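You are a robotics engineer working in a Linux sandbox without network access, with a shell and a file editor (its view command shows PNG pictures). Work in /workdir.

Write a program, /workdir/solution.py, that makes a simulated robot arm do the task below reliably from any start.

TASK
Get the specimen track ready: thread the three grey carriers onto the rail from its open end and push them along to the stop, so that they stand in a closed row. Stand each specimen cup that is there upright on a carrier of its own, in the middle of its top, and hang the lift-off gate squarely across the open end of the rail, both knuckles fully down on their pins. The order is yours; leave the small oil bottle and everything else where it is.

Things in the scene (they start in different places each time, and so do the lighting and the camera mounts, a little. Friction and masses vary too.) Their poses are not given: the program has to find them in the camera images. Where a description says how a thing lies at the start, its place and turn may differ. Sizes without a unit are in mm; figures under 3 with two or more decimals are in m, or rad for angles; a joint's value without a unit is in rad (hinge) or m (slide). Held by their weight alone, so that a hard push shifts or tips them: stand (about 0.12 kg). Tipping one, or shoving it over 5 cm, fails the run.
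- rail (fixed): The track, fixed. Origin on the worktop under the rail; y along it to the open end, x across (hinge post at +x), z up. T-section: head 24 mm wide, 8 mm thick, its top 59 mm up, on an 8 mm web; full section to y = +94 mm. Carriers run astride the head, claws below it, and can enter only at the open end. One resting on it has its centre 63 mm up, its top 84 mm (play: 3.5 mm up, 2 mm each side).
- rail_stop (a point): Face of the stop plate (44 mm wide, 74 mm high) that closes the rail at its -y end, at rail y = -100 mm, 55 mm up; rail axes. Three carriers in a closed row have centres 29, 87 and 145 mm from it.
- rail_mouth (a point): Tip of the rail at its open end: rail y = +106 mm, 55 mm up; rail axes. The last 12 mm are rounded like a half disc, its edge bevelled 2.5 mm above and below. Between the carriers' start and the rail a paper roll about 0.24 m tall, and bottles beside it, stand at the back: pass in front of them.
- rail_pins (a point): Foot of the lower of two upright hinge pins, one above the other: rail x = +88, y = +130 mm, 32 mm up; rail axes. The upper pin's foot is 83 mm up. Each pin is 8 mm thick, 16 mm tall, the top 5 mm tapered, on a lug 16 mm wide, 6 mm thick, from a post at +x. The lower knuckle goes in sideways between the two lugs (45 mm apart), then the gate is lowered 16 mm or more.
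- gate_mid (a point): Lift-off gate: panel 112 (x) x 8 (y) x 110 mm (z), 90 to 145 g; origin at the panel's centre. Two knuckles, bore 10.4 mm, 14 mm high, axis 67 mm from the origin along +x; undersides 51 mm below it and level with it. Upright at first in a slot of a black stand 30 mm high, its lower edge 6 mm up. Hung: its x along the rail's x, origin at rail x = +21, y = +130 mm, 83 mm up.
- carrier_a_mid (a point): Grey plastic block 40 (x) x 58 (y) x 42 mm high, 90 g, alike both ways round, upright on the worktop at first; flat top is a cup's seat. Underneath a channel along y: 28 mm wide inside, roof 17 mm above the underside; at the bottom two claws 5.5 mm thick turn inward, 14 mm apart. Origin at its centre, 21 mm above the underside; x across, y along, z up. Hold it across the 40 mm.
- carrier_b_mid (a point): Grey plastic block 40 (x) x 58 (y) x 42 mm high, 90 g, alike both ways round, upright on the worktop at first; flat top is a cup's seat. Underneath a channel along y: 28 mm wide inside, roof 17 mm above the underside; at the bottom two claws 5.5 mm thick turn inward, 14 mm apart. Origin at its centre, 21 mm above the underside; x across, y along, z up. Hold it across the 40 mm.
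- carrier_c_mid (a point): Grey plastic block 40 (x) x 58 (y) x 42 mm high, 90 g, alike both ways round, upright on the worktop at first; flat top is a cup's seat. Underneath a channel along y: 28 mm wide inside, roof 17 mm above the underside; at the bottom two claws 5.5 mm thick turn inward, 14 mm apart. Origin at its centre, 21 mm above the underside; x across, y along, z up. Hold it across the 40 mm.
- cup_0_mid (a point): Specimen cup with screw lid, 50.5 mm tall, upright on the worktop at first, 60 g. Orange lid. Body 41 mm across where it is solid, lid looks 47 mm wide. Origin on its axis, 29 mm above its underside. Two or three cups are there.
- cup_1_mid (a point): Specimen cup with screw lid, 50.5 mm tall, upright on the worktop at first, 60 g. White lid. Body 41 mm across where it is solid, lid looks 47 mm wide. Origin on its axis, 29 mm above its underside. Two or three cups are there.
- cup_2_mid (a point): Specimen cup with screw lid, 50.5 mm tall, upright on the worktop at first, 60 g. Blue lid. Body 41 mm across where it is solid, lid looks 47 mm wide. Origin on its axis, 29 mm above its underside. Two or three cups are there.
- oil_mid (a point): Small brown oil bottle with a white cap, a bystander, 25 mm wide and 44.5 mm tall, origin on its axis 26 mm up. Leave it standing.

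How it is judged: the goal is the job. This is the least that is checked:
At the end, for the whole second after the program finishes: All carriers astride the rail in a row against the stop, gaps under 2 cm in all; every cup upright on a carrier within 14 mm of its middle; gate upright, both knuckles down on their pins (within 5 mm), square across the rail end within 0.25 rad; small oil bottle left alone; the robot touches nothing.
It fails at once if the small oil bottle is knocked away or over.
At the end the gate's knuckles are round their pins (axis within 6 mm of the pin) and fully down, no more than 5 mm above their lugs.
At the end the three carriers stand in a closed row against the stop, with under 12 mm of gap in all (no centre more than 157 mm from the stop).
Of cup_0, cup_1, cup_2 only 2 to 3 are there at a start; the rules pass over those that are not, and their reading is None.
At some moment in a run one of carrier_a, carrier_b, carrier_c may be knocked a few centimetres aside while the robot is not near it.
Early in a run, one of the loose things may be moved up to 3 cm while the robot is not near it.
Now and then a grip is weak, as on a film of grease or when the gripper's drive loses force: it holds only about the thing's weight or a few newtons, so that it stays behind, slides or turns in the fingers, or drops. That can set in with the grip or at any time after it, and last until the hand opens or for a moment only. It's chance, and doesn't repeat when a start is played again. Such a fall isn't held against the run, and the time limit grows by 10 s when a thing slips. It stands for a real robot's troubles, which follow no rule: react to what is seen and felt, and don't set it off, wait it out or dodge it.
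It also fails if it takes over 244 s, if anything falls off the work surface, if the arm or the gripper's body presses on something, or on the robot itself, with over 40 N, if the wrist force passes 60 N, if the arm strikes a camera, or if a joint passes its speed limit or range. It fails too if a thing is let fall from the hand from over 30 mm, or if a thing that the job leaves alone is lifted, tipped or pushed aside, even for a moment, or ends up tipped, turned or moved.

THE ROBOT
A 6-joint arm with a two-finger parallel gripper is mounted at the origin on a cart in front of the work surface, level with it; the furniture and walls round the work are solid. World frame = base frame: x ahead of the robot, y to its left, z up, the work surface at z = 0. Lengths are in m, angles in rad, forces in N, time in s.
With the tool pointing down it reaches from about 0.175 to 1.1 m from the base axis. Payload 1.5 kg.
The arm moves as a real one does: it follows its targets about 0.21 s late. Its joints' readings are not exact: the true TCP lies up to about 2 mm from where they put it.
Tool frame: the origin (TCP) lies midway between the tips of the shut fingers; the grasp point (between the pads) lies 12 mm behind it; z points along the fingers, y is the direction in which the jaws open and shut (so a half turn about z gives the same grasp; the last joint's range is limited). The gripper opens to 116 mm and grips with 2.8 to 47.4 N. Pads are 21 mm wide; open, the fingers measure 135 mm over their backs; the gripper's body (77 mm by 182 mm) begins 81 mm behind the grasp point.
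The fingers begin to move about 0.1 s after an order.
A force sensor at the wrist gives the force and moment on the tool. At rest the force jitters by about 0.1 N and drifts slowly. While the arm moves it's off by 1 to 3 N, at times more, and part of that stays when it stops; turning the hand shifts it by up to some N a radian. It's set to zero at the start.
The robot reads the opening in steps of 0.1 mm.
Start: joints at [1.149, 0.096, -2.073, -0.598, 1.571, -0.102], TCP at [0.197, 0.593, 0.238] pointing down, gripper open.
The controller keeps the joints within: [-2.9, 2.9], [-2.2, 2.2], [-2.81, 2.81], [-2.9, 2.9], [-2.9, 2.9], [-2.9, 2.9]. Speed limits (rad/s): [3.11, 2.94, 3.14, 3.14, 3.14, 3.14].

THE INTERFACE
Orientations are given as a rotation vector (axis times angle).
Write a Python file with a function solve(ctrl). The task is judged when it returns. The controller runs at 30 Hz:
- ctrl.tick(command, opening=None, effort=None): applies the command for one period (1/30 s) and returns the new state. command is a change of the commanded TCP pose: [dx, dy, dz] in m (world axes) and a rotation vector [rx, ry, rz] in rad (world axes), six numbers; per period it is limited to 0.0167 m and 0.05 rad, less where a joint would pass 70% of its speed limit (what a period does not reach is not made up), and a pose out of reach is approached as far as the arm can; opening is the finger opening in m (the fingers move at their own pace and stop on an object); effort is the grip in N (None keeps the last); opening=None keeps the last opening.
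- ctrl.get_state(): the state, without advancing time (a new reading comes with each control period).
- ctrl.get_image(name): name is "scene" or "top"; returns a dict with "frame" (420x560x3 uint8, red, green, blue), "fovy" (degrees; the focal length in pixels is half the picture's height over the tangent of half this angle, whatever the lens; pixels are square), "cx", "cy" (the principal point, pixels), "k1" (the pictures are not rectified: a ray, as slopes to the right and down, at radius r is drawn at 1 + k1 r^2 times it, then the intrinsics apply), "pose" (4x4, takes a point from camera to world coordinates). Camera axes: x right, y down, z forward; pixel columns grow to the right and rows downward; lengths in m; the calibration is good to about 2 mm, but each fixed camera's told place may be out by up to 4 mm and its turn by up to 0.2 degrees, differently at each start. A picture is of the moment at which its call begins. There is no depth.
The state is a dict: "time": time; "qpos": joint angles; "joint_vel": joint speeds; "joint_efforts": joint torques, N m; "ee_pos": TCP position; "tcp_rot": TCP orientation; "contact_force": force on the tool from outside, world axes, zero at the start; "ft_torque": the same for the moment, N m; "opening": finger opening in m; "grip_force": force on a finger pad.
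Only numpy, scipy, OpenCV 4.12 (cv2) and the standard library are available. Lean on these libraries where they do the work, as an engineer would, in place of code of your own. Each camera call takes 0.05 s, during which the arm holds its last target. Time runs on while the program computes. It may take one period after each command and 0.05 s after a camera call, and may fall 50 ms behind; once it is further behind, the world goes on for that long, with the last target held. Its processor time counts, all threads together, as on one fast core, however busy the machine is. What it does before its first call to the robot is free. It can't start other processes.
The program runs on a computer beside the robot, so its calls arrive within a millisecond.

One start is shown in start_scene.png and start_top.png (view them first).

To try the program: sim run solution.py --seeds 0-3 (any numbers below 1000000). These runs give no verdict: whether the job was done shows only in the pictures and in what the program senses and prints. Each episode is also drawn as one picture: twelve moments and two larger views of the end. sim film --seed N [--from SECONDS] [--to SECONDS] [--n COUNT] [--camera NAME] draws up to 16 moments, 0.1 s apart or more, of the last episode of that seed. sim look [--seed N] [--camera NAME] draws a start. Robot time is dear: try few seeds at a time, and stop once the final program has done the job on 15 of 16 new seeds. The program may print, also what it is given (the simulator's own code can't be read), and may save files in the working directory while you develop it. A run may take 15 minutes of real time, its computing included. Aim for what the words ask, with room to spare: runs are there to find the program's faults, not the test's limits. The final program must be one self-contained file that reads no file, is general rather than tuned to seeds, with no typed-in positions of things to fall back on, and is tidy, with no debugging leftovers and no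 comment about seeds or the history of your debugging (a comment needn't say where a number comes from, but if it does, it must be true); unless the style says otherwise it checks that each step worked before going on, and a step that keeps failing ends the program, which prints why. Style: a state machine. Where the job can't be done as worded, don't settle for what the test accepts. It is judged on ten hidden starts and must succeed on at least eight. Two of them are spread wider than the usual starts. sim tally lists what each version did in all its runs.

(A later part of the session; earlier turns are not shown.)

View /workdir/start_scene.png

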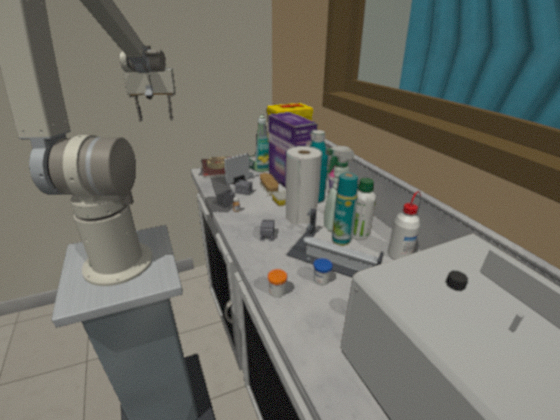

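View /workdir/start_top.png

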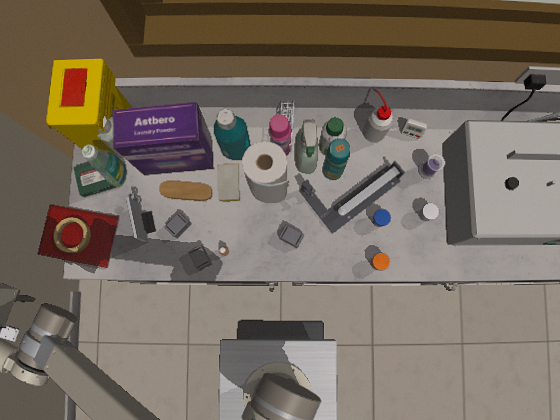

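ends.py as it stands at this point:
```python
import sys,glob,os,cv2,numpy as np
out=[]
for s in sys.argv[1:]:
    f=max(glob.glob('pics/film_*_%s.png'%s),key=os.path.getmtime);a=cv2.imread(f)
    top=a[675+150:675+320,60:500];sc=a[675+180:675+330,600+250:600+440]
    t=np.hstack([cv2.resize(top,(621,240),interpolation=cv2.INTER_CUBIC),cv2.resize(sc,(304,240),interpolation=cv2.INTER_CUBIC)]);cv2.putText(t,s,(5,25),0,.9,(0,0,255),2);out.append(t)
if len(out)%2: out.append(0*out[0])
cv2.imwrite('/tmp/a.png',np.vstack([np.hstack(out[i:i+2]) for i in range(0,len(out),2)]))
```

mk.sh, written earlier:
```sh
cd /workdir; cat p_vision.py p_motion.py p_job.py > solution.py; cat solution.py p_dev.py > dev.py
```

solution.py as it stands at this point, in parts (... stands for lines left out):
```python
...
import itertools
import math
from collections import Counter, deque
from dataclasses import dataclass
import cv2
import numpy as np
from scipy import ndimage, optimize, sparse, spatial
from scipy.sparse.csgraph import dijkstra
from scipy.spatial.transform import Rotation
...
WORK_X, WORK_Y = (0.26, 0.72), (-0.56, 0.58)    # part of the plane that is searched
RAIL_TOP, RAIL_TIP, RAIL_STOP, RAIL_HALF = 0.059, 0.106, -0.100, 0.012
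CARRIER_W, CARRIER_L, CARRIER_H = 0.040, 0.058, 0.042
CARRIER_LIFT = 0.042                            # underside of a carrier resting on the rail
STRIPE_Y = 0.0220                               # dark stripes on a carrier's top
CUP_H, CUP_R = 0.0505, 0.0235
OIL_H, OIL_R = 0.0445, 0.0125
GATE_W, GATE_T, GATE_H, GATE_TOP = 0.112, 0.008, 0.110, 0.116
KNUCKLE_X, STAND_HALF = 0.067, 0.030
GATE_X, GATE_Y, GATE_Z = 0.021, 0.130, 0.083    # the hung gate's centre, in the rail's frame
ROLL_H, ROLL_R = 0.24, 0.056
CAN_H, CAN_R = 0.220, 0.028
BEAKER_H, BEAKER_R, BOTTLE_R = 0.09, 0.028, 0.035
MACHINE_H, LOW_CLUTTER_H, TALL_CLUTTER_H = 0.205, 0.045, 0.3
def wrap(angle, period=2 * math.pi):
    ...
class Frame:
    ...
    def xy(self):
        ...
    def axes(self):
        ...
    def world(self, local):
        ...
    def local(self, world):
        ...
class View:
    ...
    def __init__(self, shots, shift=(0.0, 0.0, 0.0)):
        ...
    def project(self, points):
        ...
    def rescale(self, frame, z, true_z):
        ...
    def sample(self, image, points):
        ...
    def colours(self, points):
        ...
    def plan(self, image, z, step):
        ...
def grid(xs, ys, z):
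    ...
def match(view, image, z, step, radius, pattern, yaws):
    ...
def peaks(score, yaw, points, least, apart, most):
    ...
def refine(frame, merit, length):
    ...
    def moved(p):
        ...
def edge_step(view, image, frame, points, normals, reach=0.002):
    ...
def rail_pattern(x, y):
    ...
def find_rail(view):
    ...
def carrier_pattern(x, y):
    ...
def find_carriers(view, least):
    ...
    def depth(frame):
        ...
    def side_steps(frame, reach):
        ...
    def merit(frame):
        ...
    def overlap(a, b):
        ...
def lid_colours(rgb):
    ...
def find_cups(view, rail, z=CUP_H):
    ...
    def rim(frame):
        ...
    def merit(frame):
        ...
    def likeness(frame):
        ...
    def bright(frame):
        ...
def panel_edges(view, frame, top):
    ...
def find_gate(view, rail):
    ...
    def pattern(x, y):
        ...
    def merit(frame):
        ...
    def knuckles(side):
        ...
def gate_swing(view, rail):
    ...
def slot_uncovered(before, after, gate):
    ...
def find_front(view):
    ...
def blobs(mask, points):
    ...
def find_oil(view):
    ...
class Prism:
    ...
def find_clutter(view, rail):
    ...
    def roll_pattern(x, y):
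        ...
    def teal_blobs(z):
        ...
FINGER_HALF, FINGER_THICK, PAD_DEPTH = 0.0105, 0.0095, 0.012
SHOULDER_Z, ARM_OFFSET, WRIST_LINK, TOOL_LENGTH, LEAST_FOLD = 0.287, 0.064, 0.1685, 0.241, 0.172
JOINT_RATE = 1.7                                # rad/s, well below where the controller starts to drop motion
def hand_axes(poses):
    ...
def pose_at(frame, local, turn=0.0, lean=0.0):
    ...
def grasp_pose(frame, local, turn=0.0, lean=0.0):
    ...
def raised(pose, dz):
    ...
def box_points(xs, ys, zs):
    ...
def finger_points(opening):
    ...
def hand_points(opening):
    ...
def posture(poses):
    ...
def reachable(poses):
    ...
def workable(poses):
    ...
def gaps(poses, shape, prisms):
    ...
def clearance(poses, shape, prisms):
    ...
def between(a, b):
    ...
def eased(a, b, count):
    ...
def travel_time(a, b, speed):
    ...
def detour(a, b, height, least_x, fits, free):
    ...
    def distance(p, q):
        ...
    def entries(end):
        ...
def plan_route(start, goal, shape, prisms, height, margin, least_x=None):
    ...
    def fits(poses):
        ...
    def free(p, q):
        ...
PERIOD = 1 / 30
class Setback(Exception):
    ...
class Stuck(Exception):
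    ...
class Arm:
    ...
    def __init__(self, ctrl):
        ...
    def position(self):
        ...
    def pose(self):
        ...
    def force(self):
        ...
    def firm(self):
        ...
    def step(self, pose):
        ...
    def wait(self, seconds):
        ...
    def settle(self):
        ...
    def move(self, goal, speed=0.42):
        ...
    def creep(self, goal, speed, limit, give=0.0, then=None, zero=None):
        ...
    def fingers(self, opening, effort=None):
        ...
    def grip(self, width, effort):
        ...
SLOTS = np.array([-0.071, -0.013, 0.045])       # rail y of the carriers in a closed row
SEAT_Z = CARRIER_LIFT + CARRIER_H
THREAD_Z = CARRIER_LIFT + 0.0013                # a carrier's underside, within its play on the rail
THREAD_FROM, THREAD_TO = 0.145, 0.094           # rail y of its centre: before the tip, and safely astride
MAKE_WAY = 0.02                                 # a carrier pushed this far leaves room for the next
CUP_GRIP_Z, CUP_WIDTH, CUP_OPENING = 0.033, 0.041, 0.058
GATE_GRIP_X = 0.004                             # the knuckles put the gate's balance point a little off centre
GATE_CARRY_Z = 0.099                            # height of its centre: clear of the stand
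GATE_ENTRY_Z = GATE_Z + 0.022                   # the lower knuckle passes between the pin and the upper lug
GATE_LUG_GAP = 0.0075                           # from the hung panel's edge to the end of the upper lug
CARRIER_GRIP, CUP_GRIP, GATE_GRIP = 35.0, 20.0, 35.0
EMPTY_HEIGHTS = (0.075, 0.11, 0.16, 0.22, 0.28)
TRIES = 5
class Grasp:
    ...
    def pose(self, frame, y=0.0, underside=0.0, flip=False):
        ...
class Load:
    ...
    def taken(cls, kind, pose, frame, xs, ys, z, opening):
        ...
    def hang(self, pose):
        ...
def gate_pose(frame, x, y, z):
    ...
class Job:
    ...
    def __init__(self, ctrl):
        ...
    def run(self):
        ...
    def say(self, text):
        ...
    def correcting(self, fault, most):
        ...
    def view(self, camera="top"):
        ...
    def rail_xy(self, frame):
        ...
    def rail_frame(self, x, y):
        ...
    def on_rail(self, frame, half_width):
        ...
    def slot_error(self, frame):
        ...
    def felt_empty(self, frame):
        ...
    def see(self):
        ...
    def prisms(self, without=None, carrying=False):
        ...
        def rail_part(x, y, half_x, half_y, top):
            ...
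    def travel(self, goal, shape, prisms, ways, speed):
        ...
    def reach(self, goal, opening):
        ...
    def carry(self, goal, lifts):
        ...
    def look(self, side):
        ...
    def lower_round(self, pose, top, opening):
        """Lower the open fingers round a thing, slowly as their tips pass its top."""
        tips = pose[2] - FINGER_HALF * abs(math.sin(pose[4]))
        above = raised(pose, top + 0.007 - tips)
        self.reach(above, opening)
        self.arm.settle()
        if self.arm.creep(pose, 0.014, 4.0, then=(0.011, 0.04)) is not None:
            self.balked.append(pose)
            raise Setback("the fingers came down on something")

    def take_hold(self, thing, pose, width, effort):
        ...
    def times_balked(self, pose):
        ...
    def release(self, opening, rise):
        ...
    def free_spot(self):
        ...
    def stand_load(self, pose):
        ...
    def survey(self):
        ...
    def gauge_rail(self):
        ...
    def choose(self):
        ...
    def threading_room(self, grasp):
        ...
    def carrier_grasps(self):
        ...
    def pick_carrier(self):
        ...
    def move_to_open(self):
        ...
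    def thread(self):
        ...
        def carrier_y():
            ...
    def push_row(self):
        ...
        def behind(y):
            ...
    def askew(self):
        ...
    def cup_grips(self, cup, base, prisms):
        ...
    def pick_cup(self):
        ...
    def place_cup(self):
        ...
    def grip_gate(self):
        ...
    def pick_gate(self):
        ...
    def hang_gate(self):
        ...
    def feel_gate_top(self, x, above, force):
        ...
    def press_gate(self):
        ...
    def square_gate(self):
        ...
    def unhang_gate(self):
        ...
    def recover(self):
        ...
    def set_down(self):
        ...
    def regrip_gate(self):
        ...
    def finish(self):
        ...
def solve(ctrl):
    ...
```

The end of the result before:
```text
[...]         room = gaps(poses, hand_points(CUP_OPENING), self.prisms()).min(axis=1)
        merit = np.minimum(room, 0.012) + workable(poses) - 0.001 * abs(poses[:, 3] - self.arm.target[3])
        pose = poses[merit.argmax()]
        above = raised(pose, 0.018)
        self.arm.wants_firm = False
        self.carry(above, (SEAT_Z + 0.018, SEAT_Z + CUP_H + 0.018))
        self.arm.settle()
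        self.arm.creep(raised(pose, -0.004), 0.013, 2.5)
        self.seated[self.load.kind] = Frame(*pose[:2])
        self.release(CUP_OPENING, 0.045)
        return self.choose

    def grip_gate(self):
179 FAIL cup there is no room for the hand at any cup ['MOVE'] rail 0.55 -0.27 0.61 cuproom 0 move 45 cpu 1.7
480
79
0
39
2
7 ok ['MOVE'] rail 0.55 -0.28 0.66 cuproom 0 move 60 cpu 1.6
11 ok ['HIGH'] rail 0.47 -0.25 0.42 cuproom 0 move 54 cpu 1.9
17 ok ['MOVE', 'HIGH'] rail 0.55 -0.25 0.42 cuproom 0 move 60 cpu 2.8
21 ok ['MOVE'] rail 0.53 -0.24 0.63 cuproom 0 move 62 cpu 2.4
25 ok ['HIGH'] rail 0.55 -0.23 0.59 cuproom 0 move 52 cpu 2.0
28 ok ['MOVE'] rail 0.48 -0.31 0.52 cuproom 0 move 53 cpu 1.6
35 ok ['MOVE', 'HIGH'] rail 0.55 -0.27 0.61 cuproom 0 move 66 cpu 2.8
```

```bash
cd /workdir && cat > hook128.py <<'E'

def HOOK(j):
    cg=j.cup_grips
    j.cup_grips=lambda *a:[g for g in cg(*a) if g[1][4]>0]
E
cat dev.py hook128.py > dev128.py; sim run dev128.py --seeds 128 > r128.txt & for a in 0 54 108; do python3 t9.py $a $((a+54)) > /tmp/t9_$a.txt 2>&1 & done; wait; cat /tmp/t9_{0,54,108}.txt | grep -v " ok "; cat /tmp/t9_{0,54,108}.txt | wc -l; cut -c1-200 r128.txt; python3 ends.py 128
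```

View /tmp/a.png

```text
162
seed 128: ran (162.11 s, 7.44 s of it while the program computed)
  peaks (forces smoothed over 0.04 s; joint_speed as a share of its limit): {'wrist_N': 14.8, 'joint_speed': 0.51}
  printed:
       7.3 s  rail x corrected by 0.0 mm
      11.6 s  rail y corrected by -0.1 mm
      14.0 s  picking up a carrier
      20.6 s  thread: the grip weakened to 4.2 N
      25.1 s  picking up a carrier
      43.0 s  carrier threaded to rail y = -62 mm
      46.5 s  picking up a carrier
      61.7 s  carrier threaded to rail y = -5 mm
      65.0 s  correcting: the hand has no room to grip a carrier for threading
      65.0 s  picking up a carrier
      78.4 s  picking up a carrier
      90.4 s  carrier threaded to rail y = 55 mm
      98.9 s  row closed, its end +0.5 mm from its place
     100.3 s  picking up the white cup
     113.5 s  picking up the orange cup
     126.6 s  picking up the gate
     159.2 s  gate hung: top -2.4 mm from its height, 2.5 mm lower at the free end
     160.2 s  done: 2 cups within 3.4 mm of the middle, gate -0.05 rad from square
    log 25
seed 128 drawn, picture: /workdir/pics/film_108_128.png
1 run
```

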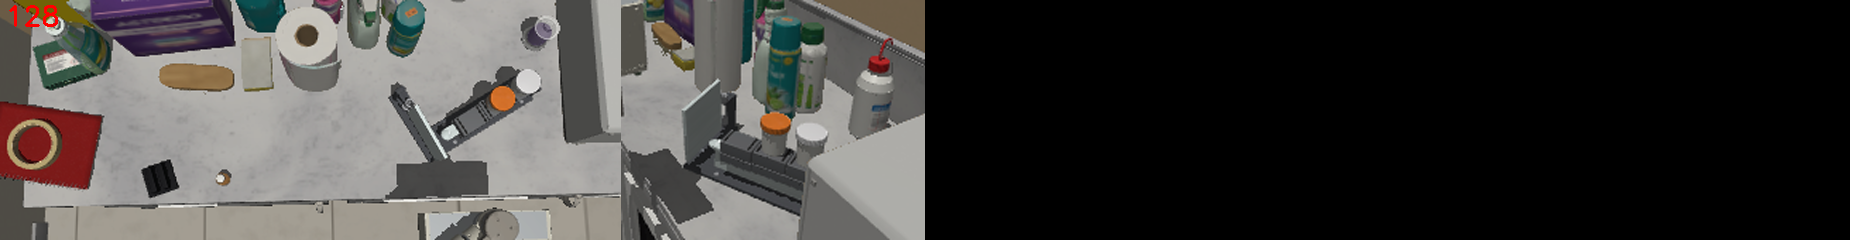

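```bash
cd /workdir && python3 - <<'E'
p=open('p_job.py').read()
a='''        above = raised(pose, top + 0.007 - tips)
        self.reach(above, opening)
        self.arm.settle()
        if self.arm.creep(pose, 0.014, 4.0, then=(0.011, 0.04)) is not None:
            self.balked.append(pose)
            raise Setback("the fingers came down on something")
'''
b='''        try:
            self.reach(raised(pose, top + 0.007 - tips), opening)
            self.arm.settle()
            if self.arm.creep(pose, 0.014, 4.0, then=(0.011, 0.04)) is not None:
                raise Setback("the fingers came down on something")
        except Setback:
            self.balked.append(pose)
            raise
'''
assert a in p
p=p.replace(a,b)
open('p_job.py','w').write(p)
E
sh mk.sh; md5sum solution.py; sim run solution.py --seeds 130-133 > r130.txt 2>&1; grep -v "picking up\|corrected by\|threaded to\|printed\|drawn" r130.txt | cut -c1-200; python3 ends.py 130 131 132 133
```

View /tmp/a.png

```text
dcbb4632aae35596f4881a330450aec8  solution.py
seed 130: ran (159.72 s, 7.22 s of it while the program computed)
  peaks (forces smoothed over 0.04 s; joint_speed as a share of its limit): {'wrist_N': 14.6, 'joint_speed': 0.52}
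      21.0 s  thread: the grip weakened to 14.8 N
      85.4 s  row closed, its end +0.4 mm from its place
     104.3 s  pick_cup: the grip weakened to 18.0 N
     157.0 s  gate hung: top -2.4 mm from its height, 2.4 mm lower at the free end
     157.9 s  done: 2 cups within 3.5 mm of the middle, gate -0.02 rad from square
seed 131: ran (161.28 s, 8.28 s of it while the program computed)
  peaks (forces smoothed over 0.04 s; joint_speed as a share of its limit): {'wrist_N': 12.82, 'joint_speed': 0.49}
      20.6 s  thread: the grip weakened to 19.7 N
      51.6 s  thread: the grip weakened to 19.7 N
      96.7 s  row closed, its end +0.4 mm from its place
     158.3 s  gate hung: top -2.4 mm from its height, 2.5 mm lower at the free end
     159.4 s  done: 2 cups within 2.7 mm of the middle, gate -0.03 rad from square
seed 132: ran (161.71 s, 6.04 s of it while the program computed)
  peaks (forces smoothed over 0.04 s; joint_speed as a share of its limit): {'wrist_N': 15.68, 'joint_speed': 0.51}
      74.6 s  row closed, its end +0.4 mm from its place
     106.4 s  pick_cup: the grip weakened to 6.4 N
     158.9 s  gate hung: top -2.5 mm from its height, 2.5 mm lower at the free end
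     159.9 s  done: 3 cups within 2.6 mm of the middle, gate -0.03 rad from square
seed 133: ran (133.77 s, 4.97 s of it while the program computed)
  peaks (forces smoothed over 0.04 s; joint_speed as a share of its limit): {'wrist_N': 15.79, 'joint_speed': 0.52}
      72.7 s  row closed, its end +0.4 mm from its place
     131.1 s  gate hung: top -2.4 mm from its height, 2.4 mm lower at the free end
     132.1 s  done: 2 cups within 2.0 mm of the middle, gate -0.03 rad from square
4 run
```

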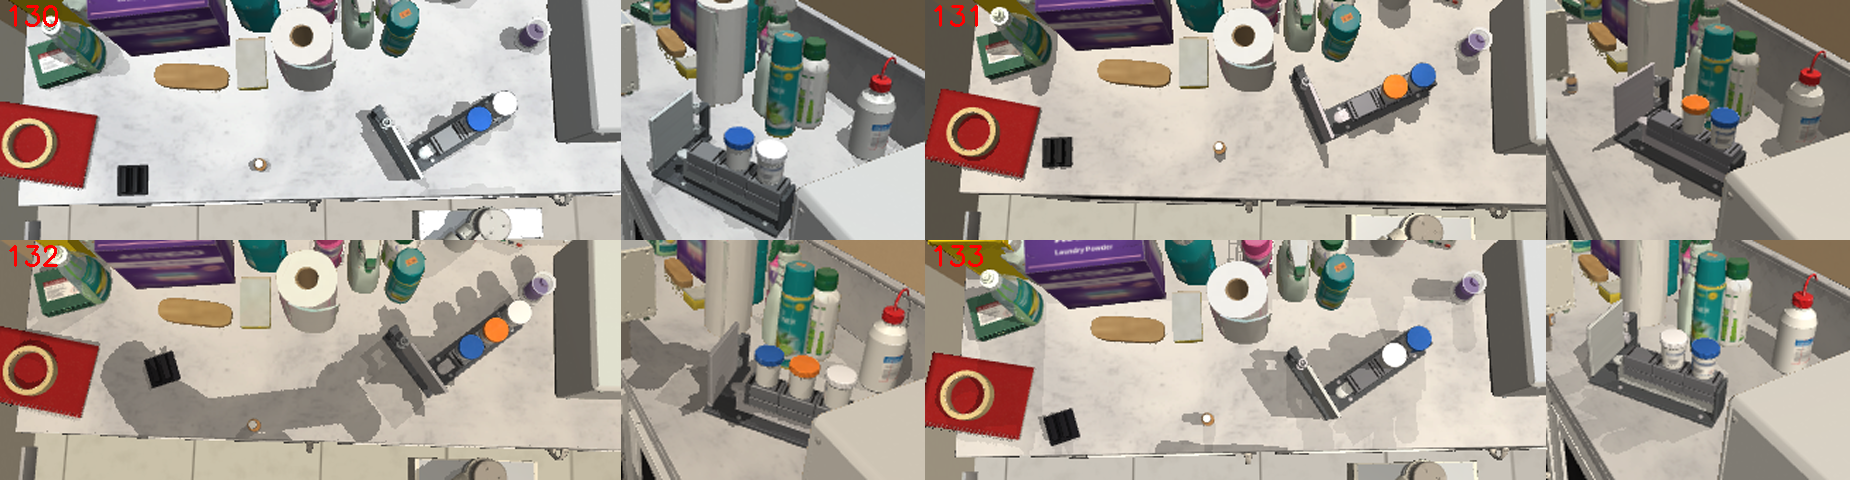

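```bash
cd /workdir && sim run solution.py --seeds 134-137 > r134.txt 2>&1; grep -v "picking up\|corrected by\|threaded to\|printed\|drawn" r134.txt | cut -c1-200; python3 ends.py 134 135 136 137
```

View /tmp/a.png

```text
seed 134: ran (157.92 s, 6.62 s of it while the program computed)
  peaks (forces smoothed over 0.04 s; joint_speed as a share of its limit): {'wrist_N': 13.02, 'joint_speed': 0.5}
      38.9 s  thread: the grip weakened to 11.8 N
      61.3 s  correcting: the hand has no room to grip a carrier for threading
      95.1 s  row closed, its end +0.4 mm from its place
     155.1 s  gate hung: top -2.4 mm from its height, 2.4 mm lower at the free end
     156.2 s  done: 2 cups within 3.0 mm of the middle, gate -0.05 rad from square
seed 135: ran (138.18 s, 5.08 s of it while the program computed)
  peaks (forces smoothed over 0.04 s; joint_speed as a share of its limit): {'wrist_N': 14.04, 'joint_speed': 0.52}
      76.3 s  row closed, its end +0.4 mm from its place
     135.3 s  gate hung: top -2.4 mm from its height, 2.4 mm lower at the free end
     136.4 s  done: 2 cups within 1.8 mm of the middle, gate -0.03 rad from square
seed 136: ran (174.82 s, 6.52 s of it while the program computed)
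  peaks (forces smoothed over 0.04 s; joint_speed as a share of its limit): {'wrist_N': 13.47, 'joint_speed': 0.52}
      78.4 s  row closed, its end +0.4 mm from its place
     139.9 s  hang_gate: the knuckles did not come to rest on their lugs
     171.9 s  gate hung: top -2.3 mm from its height, 2.5 mm lower at the free end
     173.0 s  done: 3 cups within 1.2 mm of the middle, gate -0.05 rad from square
seed 137: ran (137.5 s, 5.2 s of it while the program computed)
  peaks (forces smoothed over 0.04 s; joint_speed as a share of its limit): {'wrist_N': 12.8, 'joint_speed': 0.52}
      74.0 s  row closed, its end +0.5 mm from its place
     134.8 s  gate hung: top -2.3 mm from its height, 2.5 mm lower at the free end
     135.8 s  done: 2 cups within 1.8 mm of the middle, gate -0.03 rad from square
4 run
```

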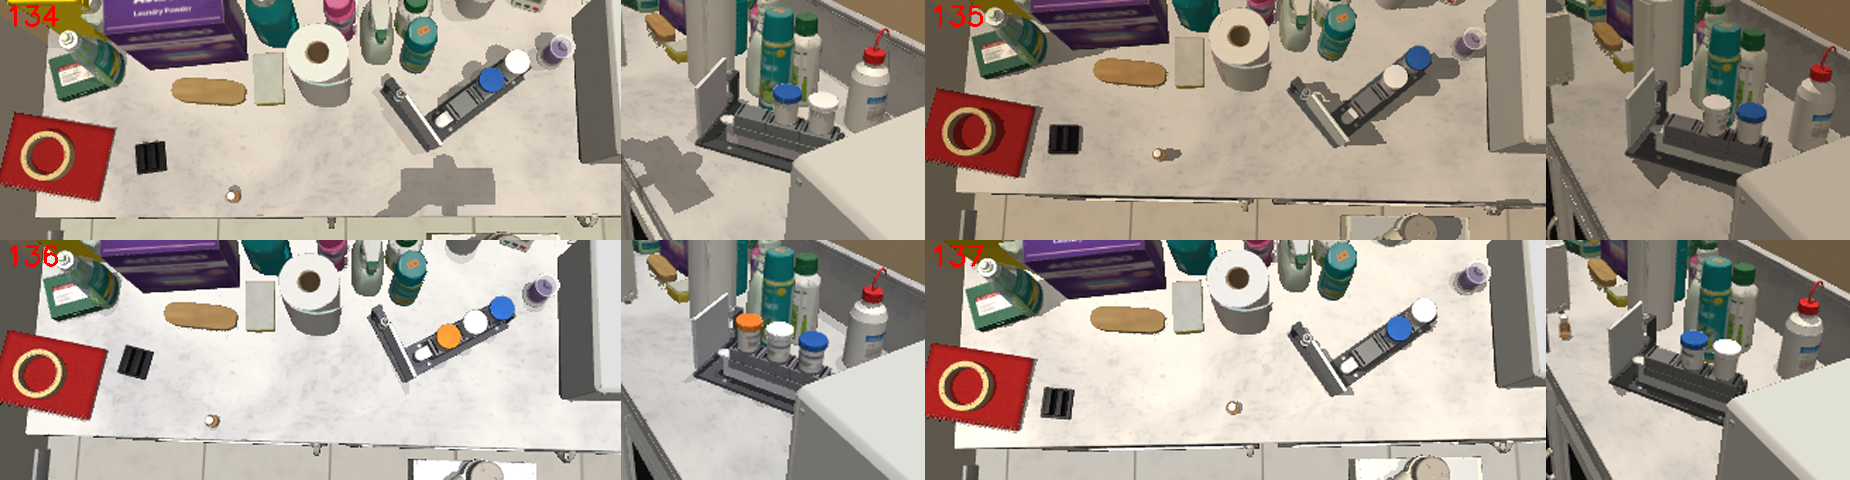

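```bash
cd /workdir && sim run solution.py --seeds 138-141 > r138.txt 2>&1; grep -v "picking up\|corrected by\|threaded to\|printed\|drawn" r138.txt | cut -c1-200; python3 ends.py 138 139 140 141
```

View /tmp/a.png

```text
seed 138: ran (149.89 s, 5.69 s of it while the program computed)
  peaks (forces smoothed over 0.04 s; joint_speed as a share of its limit): {'wrist_N': 18.88, 'joint_speed': 0.52}
      78.4 s  row closed, its end +0.5 mm from its place
     147.0 s  gate hung: top -2.5 mm from its height, 2.4 mm lower at the free end
     148.1 s  done: 3 cups within 3.6 mm of the middle, gate -0.02 rad from square
seed 139: ran (146.12 s, 6.03 s of it while the program computed)
  peaks (forces smoothed over 0.04 s; joint_speed as a share of its limit): {'wrist_N': 16.01, 'joint_speed': 0.53}
      79.5 s  row closed, its end +0.4 mm from its place
     143.4 s  gate hung: top -2.4 mm from its height, 2.5 mm lower at the free end
     144.3 s  done: 2 cups within 2.6 mm of the middle, gate -0.05 rad from square
seed 140: ran (165.15 s, 6.22 s of it while the program computed)
  peaks (forces smoothed over 0.04 s; joint_speed as a share of its limit): {'wrist_N': 14.67, 'joint_speed': 0.5}
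      20.5 s  thread: the grip weakened to 14.8 N
      63.5 s  correcting: the hand has no room to grip a carrier for threading
     103.8 s  row closed, its end +0.4 mm from its place
     162.3 s  gate hung: top -2.4 mm from its height, 2.4 mm lower at the free end
     163.4 s  done: 2 cups within 1.8 mm of the middle, gate -0.05 rad from square
seed 141: ran (155.72 s, 5.46 s of it while the program computed)
  peaks (forces smoothed over 0.04 s; joint_speed as a share of its limit): {'wrist_N': 12.56, 'joint_speed': 0.51}
      67.0 s  thread: the grip weakened to 6.9 N
      91.3 s  row closed, its end +0.5 mm from its place
     152.8 s  gate hung: top -2.4 mm from its height, 2.5 mm lower at the free end
     154.0 s  done: 2 cups within 2.9 mm of the middle, gate -0.03 rad from square
4 run
```

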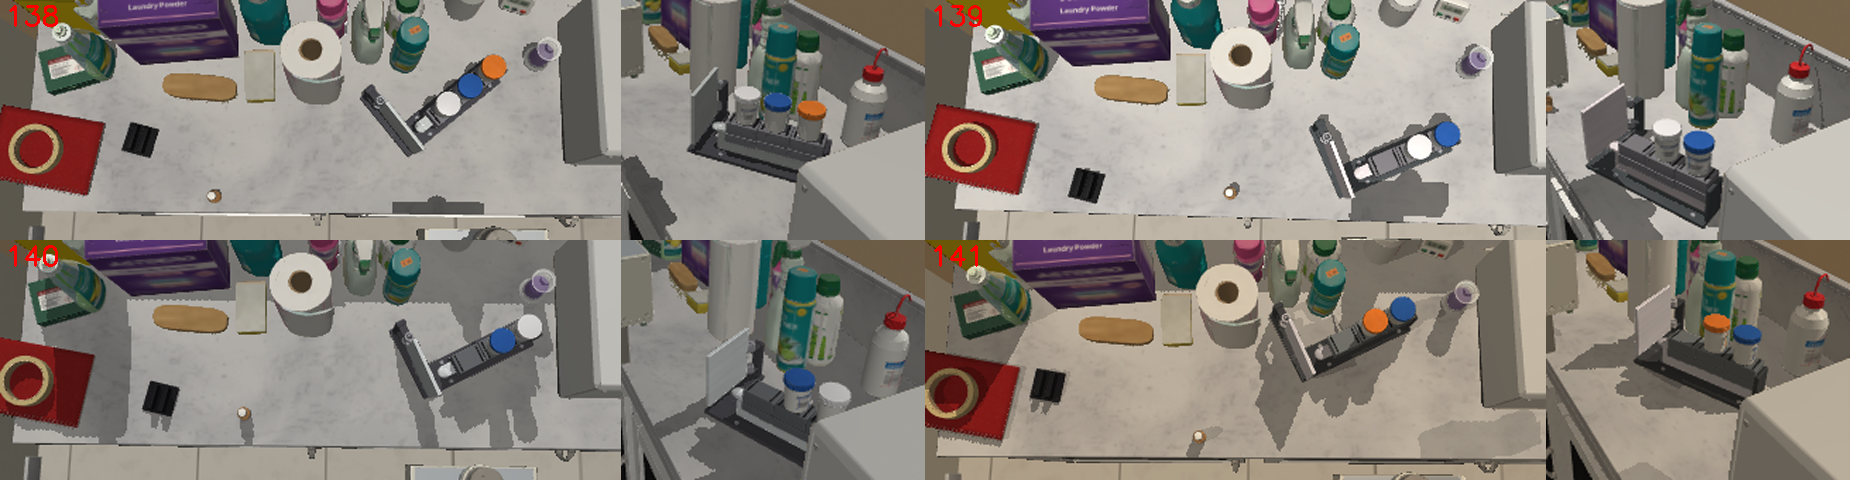

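```bash
cd /workdir && sim run solution.py --seeds 142-145 > r142.txt 2>&1; grep -v "picking up\|corrected by\|threaded to\|printed\|drawn" r142.txt | cut -c1-200; python3 ends.py 142 143 144 145; md5sum solution.py; sim tally | tail -60 | cut -c1-260
```

View /tmp/a.png

```text
seed 142: ran (153.7 s, 6.67 s of it while the program computed)
  peaks (forces smoothed over 0.04 s; joint_speed as a share of its limit): {'wrist_N': 14.89, 'joint_speed': 0.52}
      76.4 s  row closed, its end +0.4 mm from its place
     150.8 s  gate hung: top -2.4 mm from its height, 2.4 mm lower at the free end
     151.9 s  done: 3 cups within 2.9 mm of the middle, gate -0.02 rad from square
seed 143: ran (184.06 s, 7.46 s of it while the program computed)
  peaks (forces smoothed over 0.04 s; joint_speed as a share of its limit): {'wrist_N': 14.03, 'joint_speed': 0.53}
      62.1 s  correcting: the hand has no room to grip a carrier for threading
      81.6 s  thread: the grip weakened to 26.2 N
     107.2 s  row closed, its end +0.3 mm from its place
     181.1 s  gate hung: top -2.4 mm from its height, 2.4 mm lower at the free end
     182.3 s  done: 3 cups within 3.6 mm of the middle, gate -0.05 rad from square
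seed 144: ran (151.15 s, 5.78 s of it while the program computed)
  peaks (forces smoothed over 0.04 s; joint_speed as a share of its limit): {'wrist_N': 11.4, 'joint_speed': 0.51}
      88.1 s  row closed, its end +0.4 mm from its place
     148.1 s  gate hung: top -2.4 mm from its height, 2.4 mm lower at the free end
     149.3 s  done: 2 cups within 1.7 mm of the middle, gate -0.02 rad from square
seed 145: ran (162.86 s, 6.72 s of it while the program computed)
  peaks (forces smoothed over 0.04 s; joint_speed as a share of its limit): {'wrist_N': 12.76, 'joint_speed': 0.52}
      41.3 s  thread: the grip weakened to 26.2 N
      85.6 s  row closed, its end +0.4 mm from its place
     159.9 s  gate hung: top -2.5 mm from its height, 2.5 mm lower at the free end
     161.0 s  done: 3 cups within 3.9 mm of the middle, gate +0.02 rad from square
4 run
dcbb4632aae35596f4881a330450aec8  solution.py
versions 1-16: 49 runs
version 17, solution.py: 4 runs, on seeds 104-107; peak wrist force 76 N, highest fall 1 mm, largest shift of a thing to be left alone 0 mm
version 18, dev106.py: 1 runs, on seeds 106; peak wrist force 9 N, highest fall 0 mm, largest shift of a thing to be left alone 0 mm
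version 19, solution.py: 12 runs, on seeds 106,108-118; peak wrist force 16 N, highest fall 1 mm, largest shift of a thing to be left alone 3 mm
version 20, dev115.py: 1 runs, on seeds 115; peak wrist force 8 N, highest fall 0 mm, largest shift of a thing to be left alone 0 mm
version 21, solution.py: 8 runs, on seeds 115,119-125; peak wrist force 16 N, highest fall 1 mm, largest shift of a thing to be left alone 6 mm
version 22, dev123.py: 1 runs, on seeds 123; peak wrist force 11 N, highest fall 1 mm, largest shift of a thing to be left alone 0 mm
version 23, dev123.py: 1 runs, on seeds 123; peak wrist force 12 N, highest fall 0 mm, largest shift of a thing to be left alone 0 mm
version 24, solution.py: 4 runs, on seeds 126-129; peak wrist force 23 N, highest fall 1 mm, largest shift of a thing to be left alone 4 mm
version 25, cap.py: 25 runs, on seeds 128,300-323; peak wrist force 0 N, highest fall 0 mm, largest shift of a thing to be left alone 0 mm
version 26, dev128.py: 1 runs, on seeds 128; peak wrist force 9 N, highest fall 0 mm, largest shift of a thing to be left alone 0 mm
version 27, dev128.py: 1 runs, on seeds 128; peak wrist force 15 N, highest fall 0 mm, largest shift of a thing to be left alone 1 mm
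version 28, solution.py as it stands: 16 runs, on seeds 130-145; peak wrist force 19 N, highest fall 1 mm, largest shift of a thing to be left alone 3 mm
```

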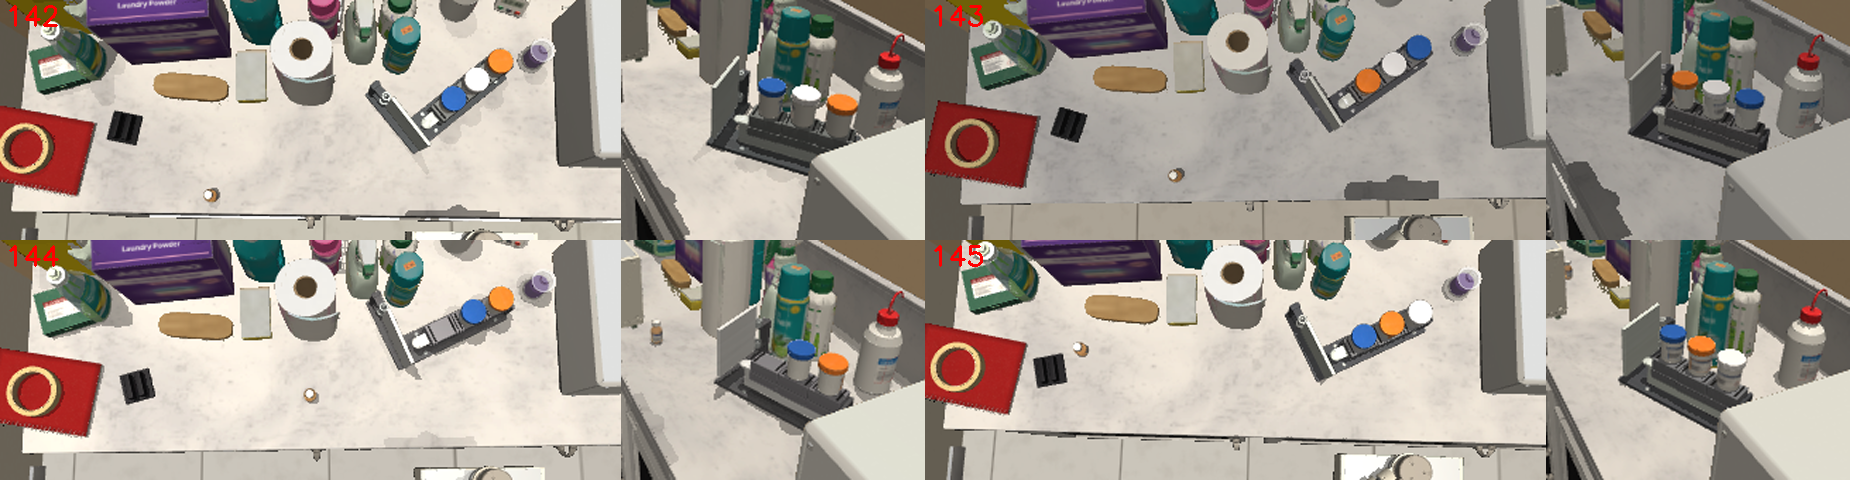

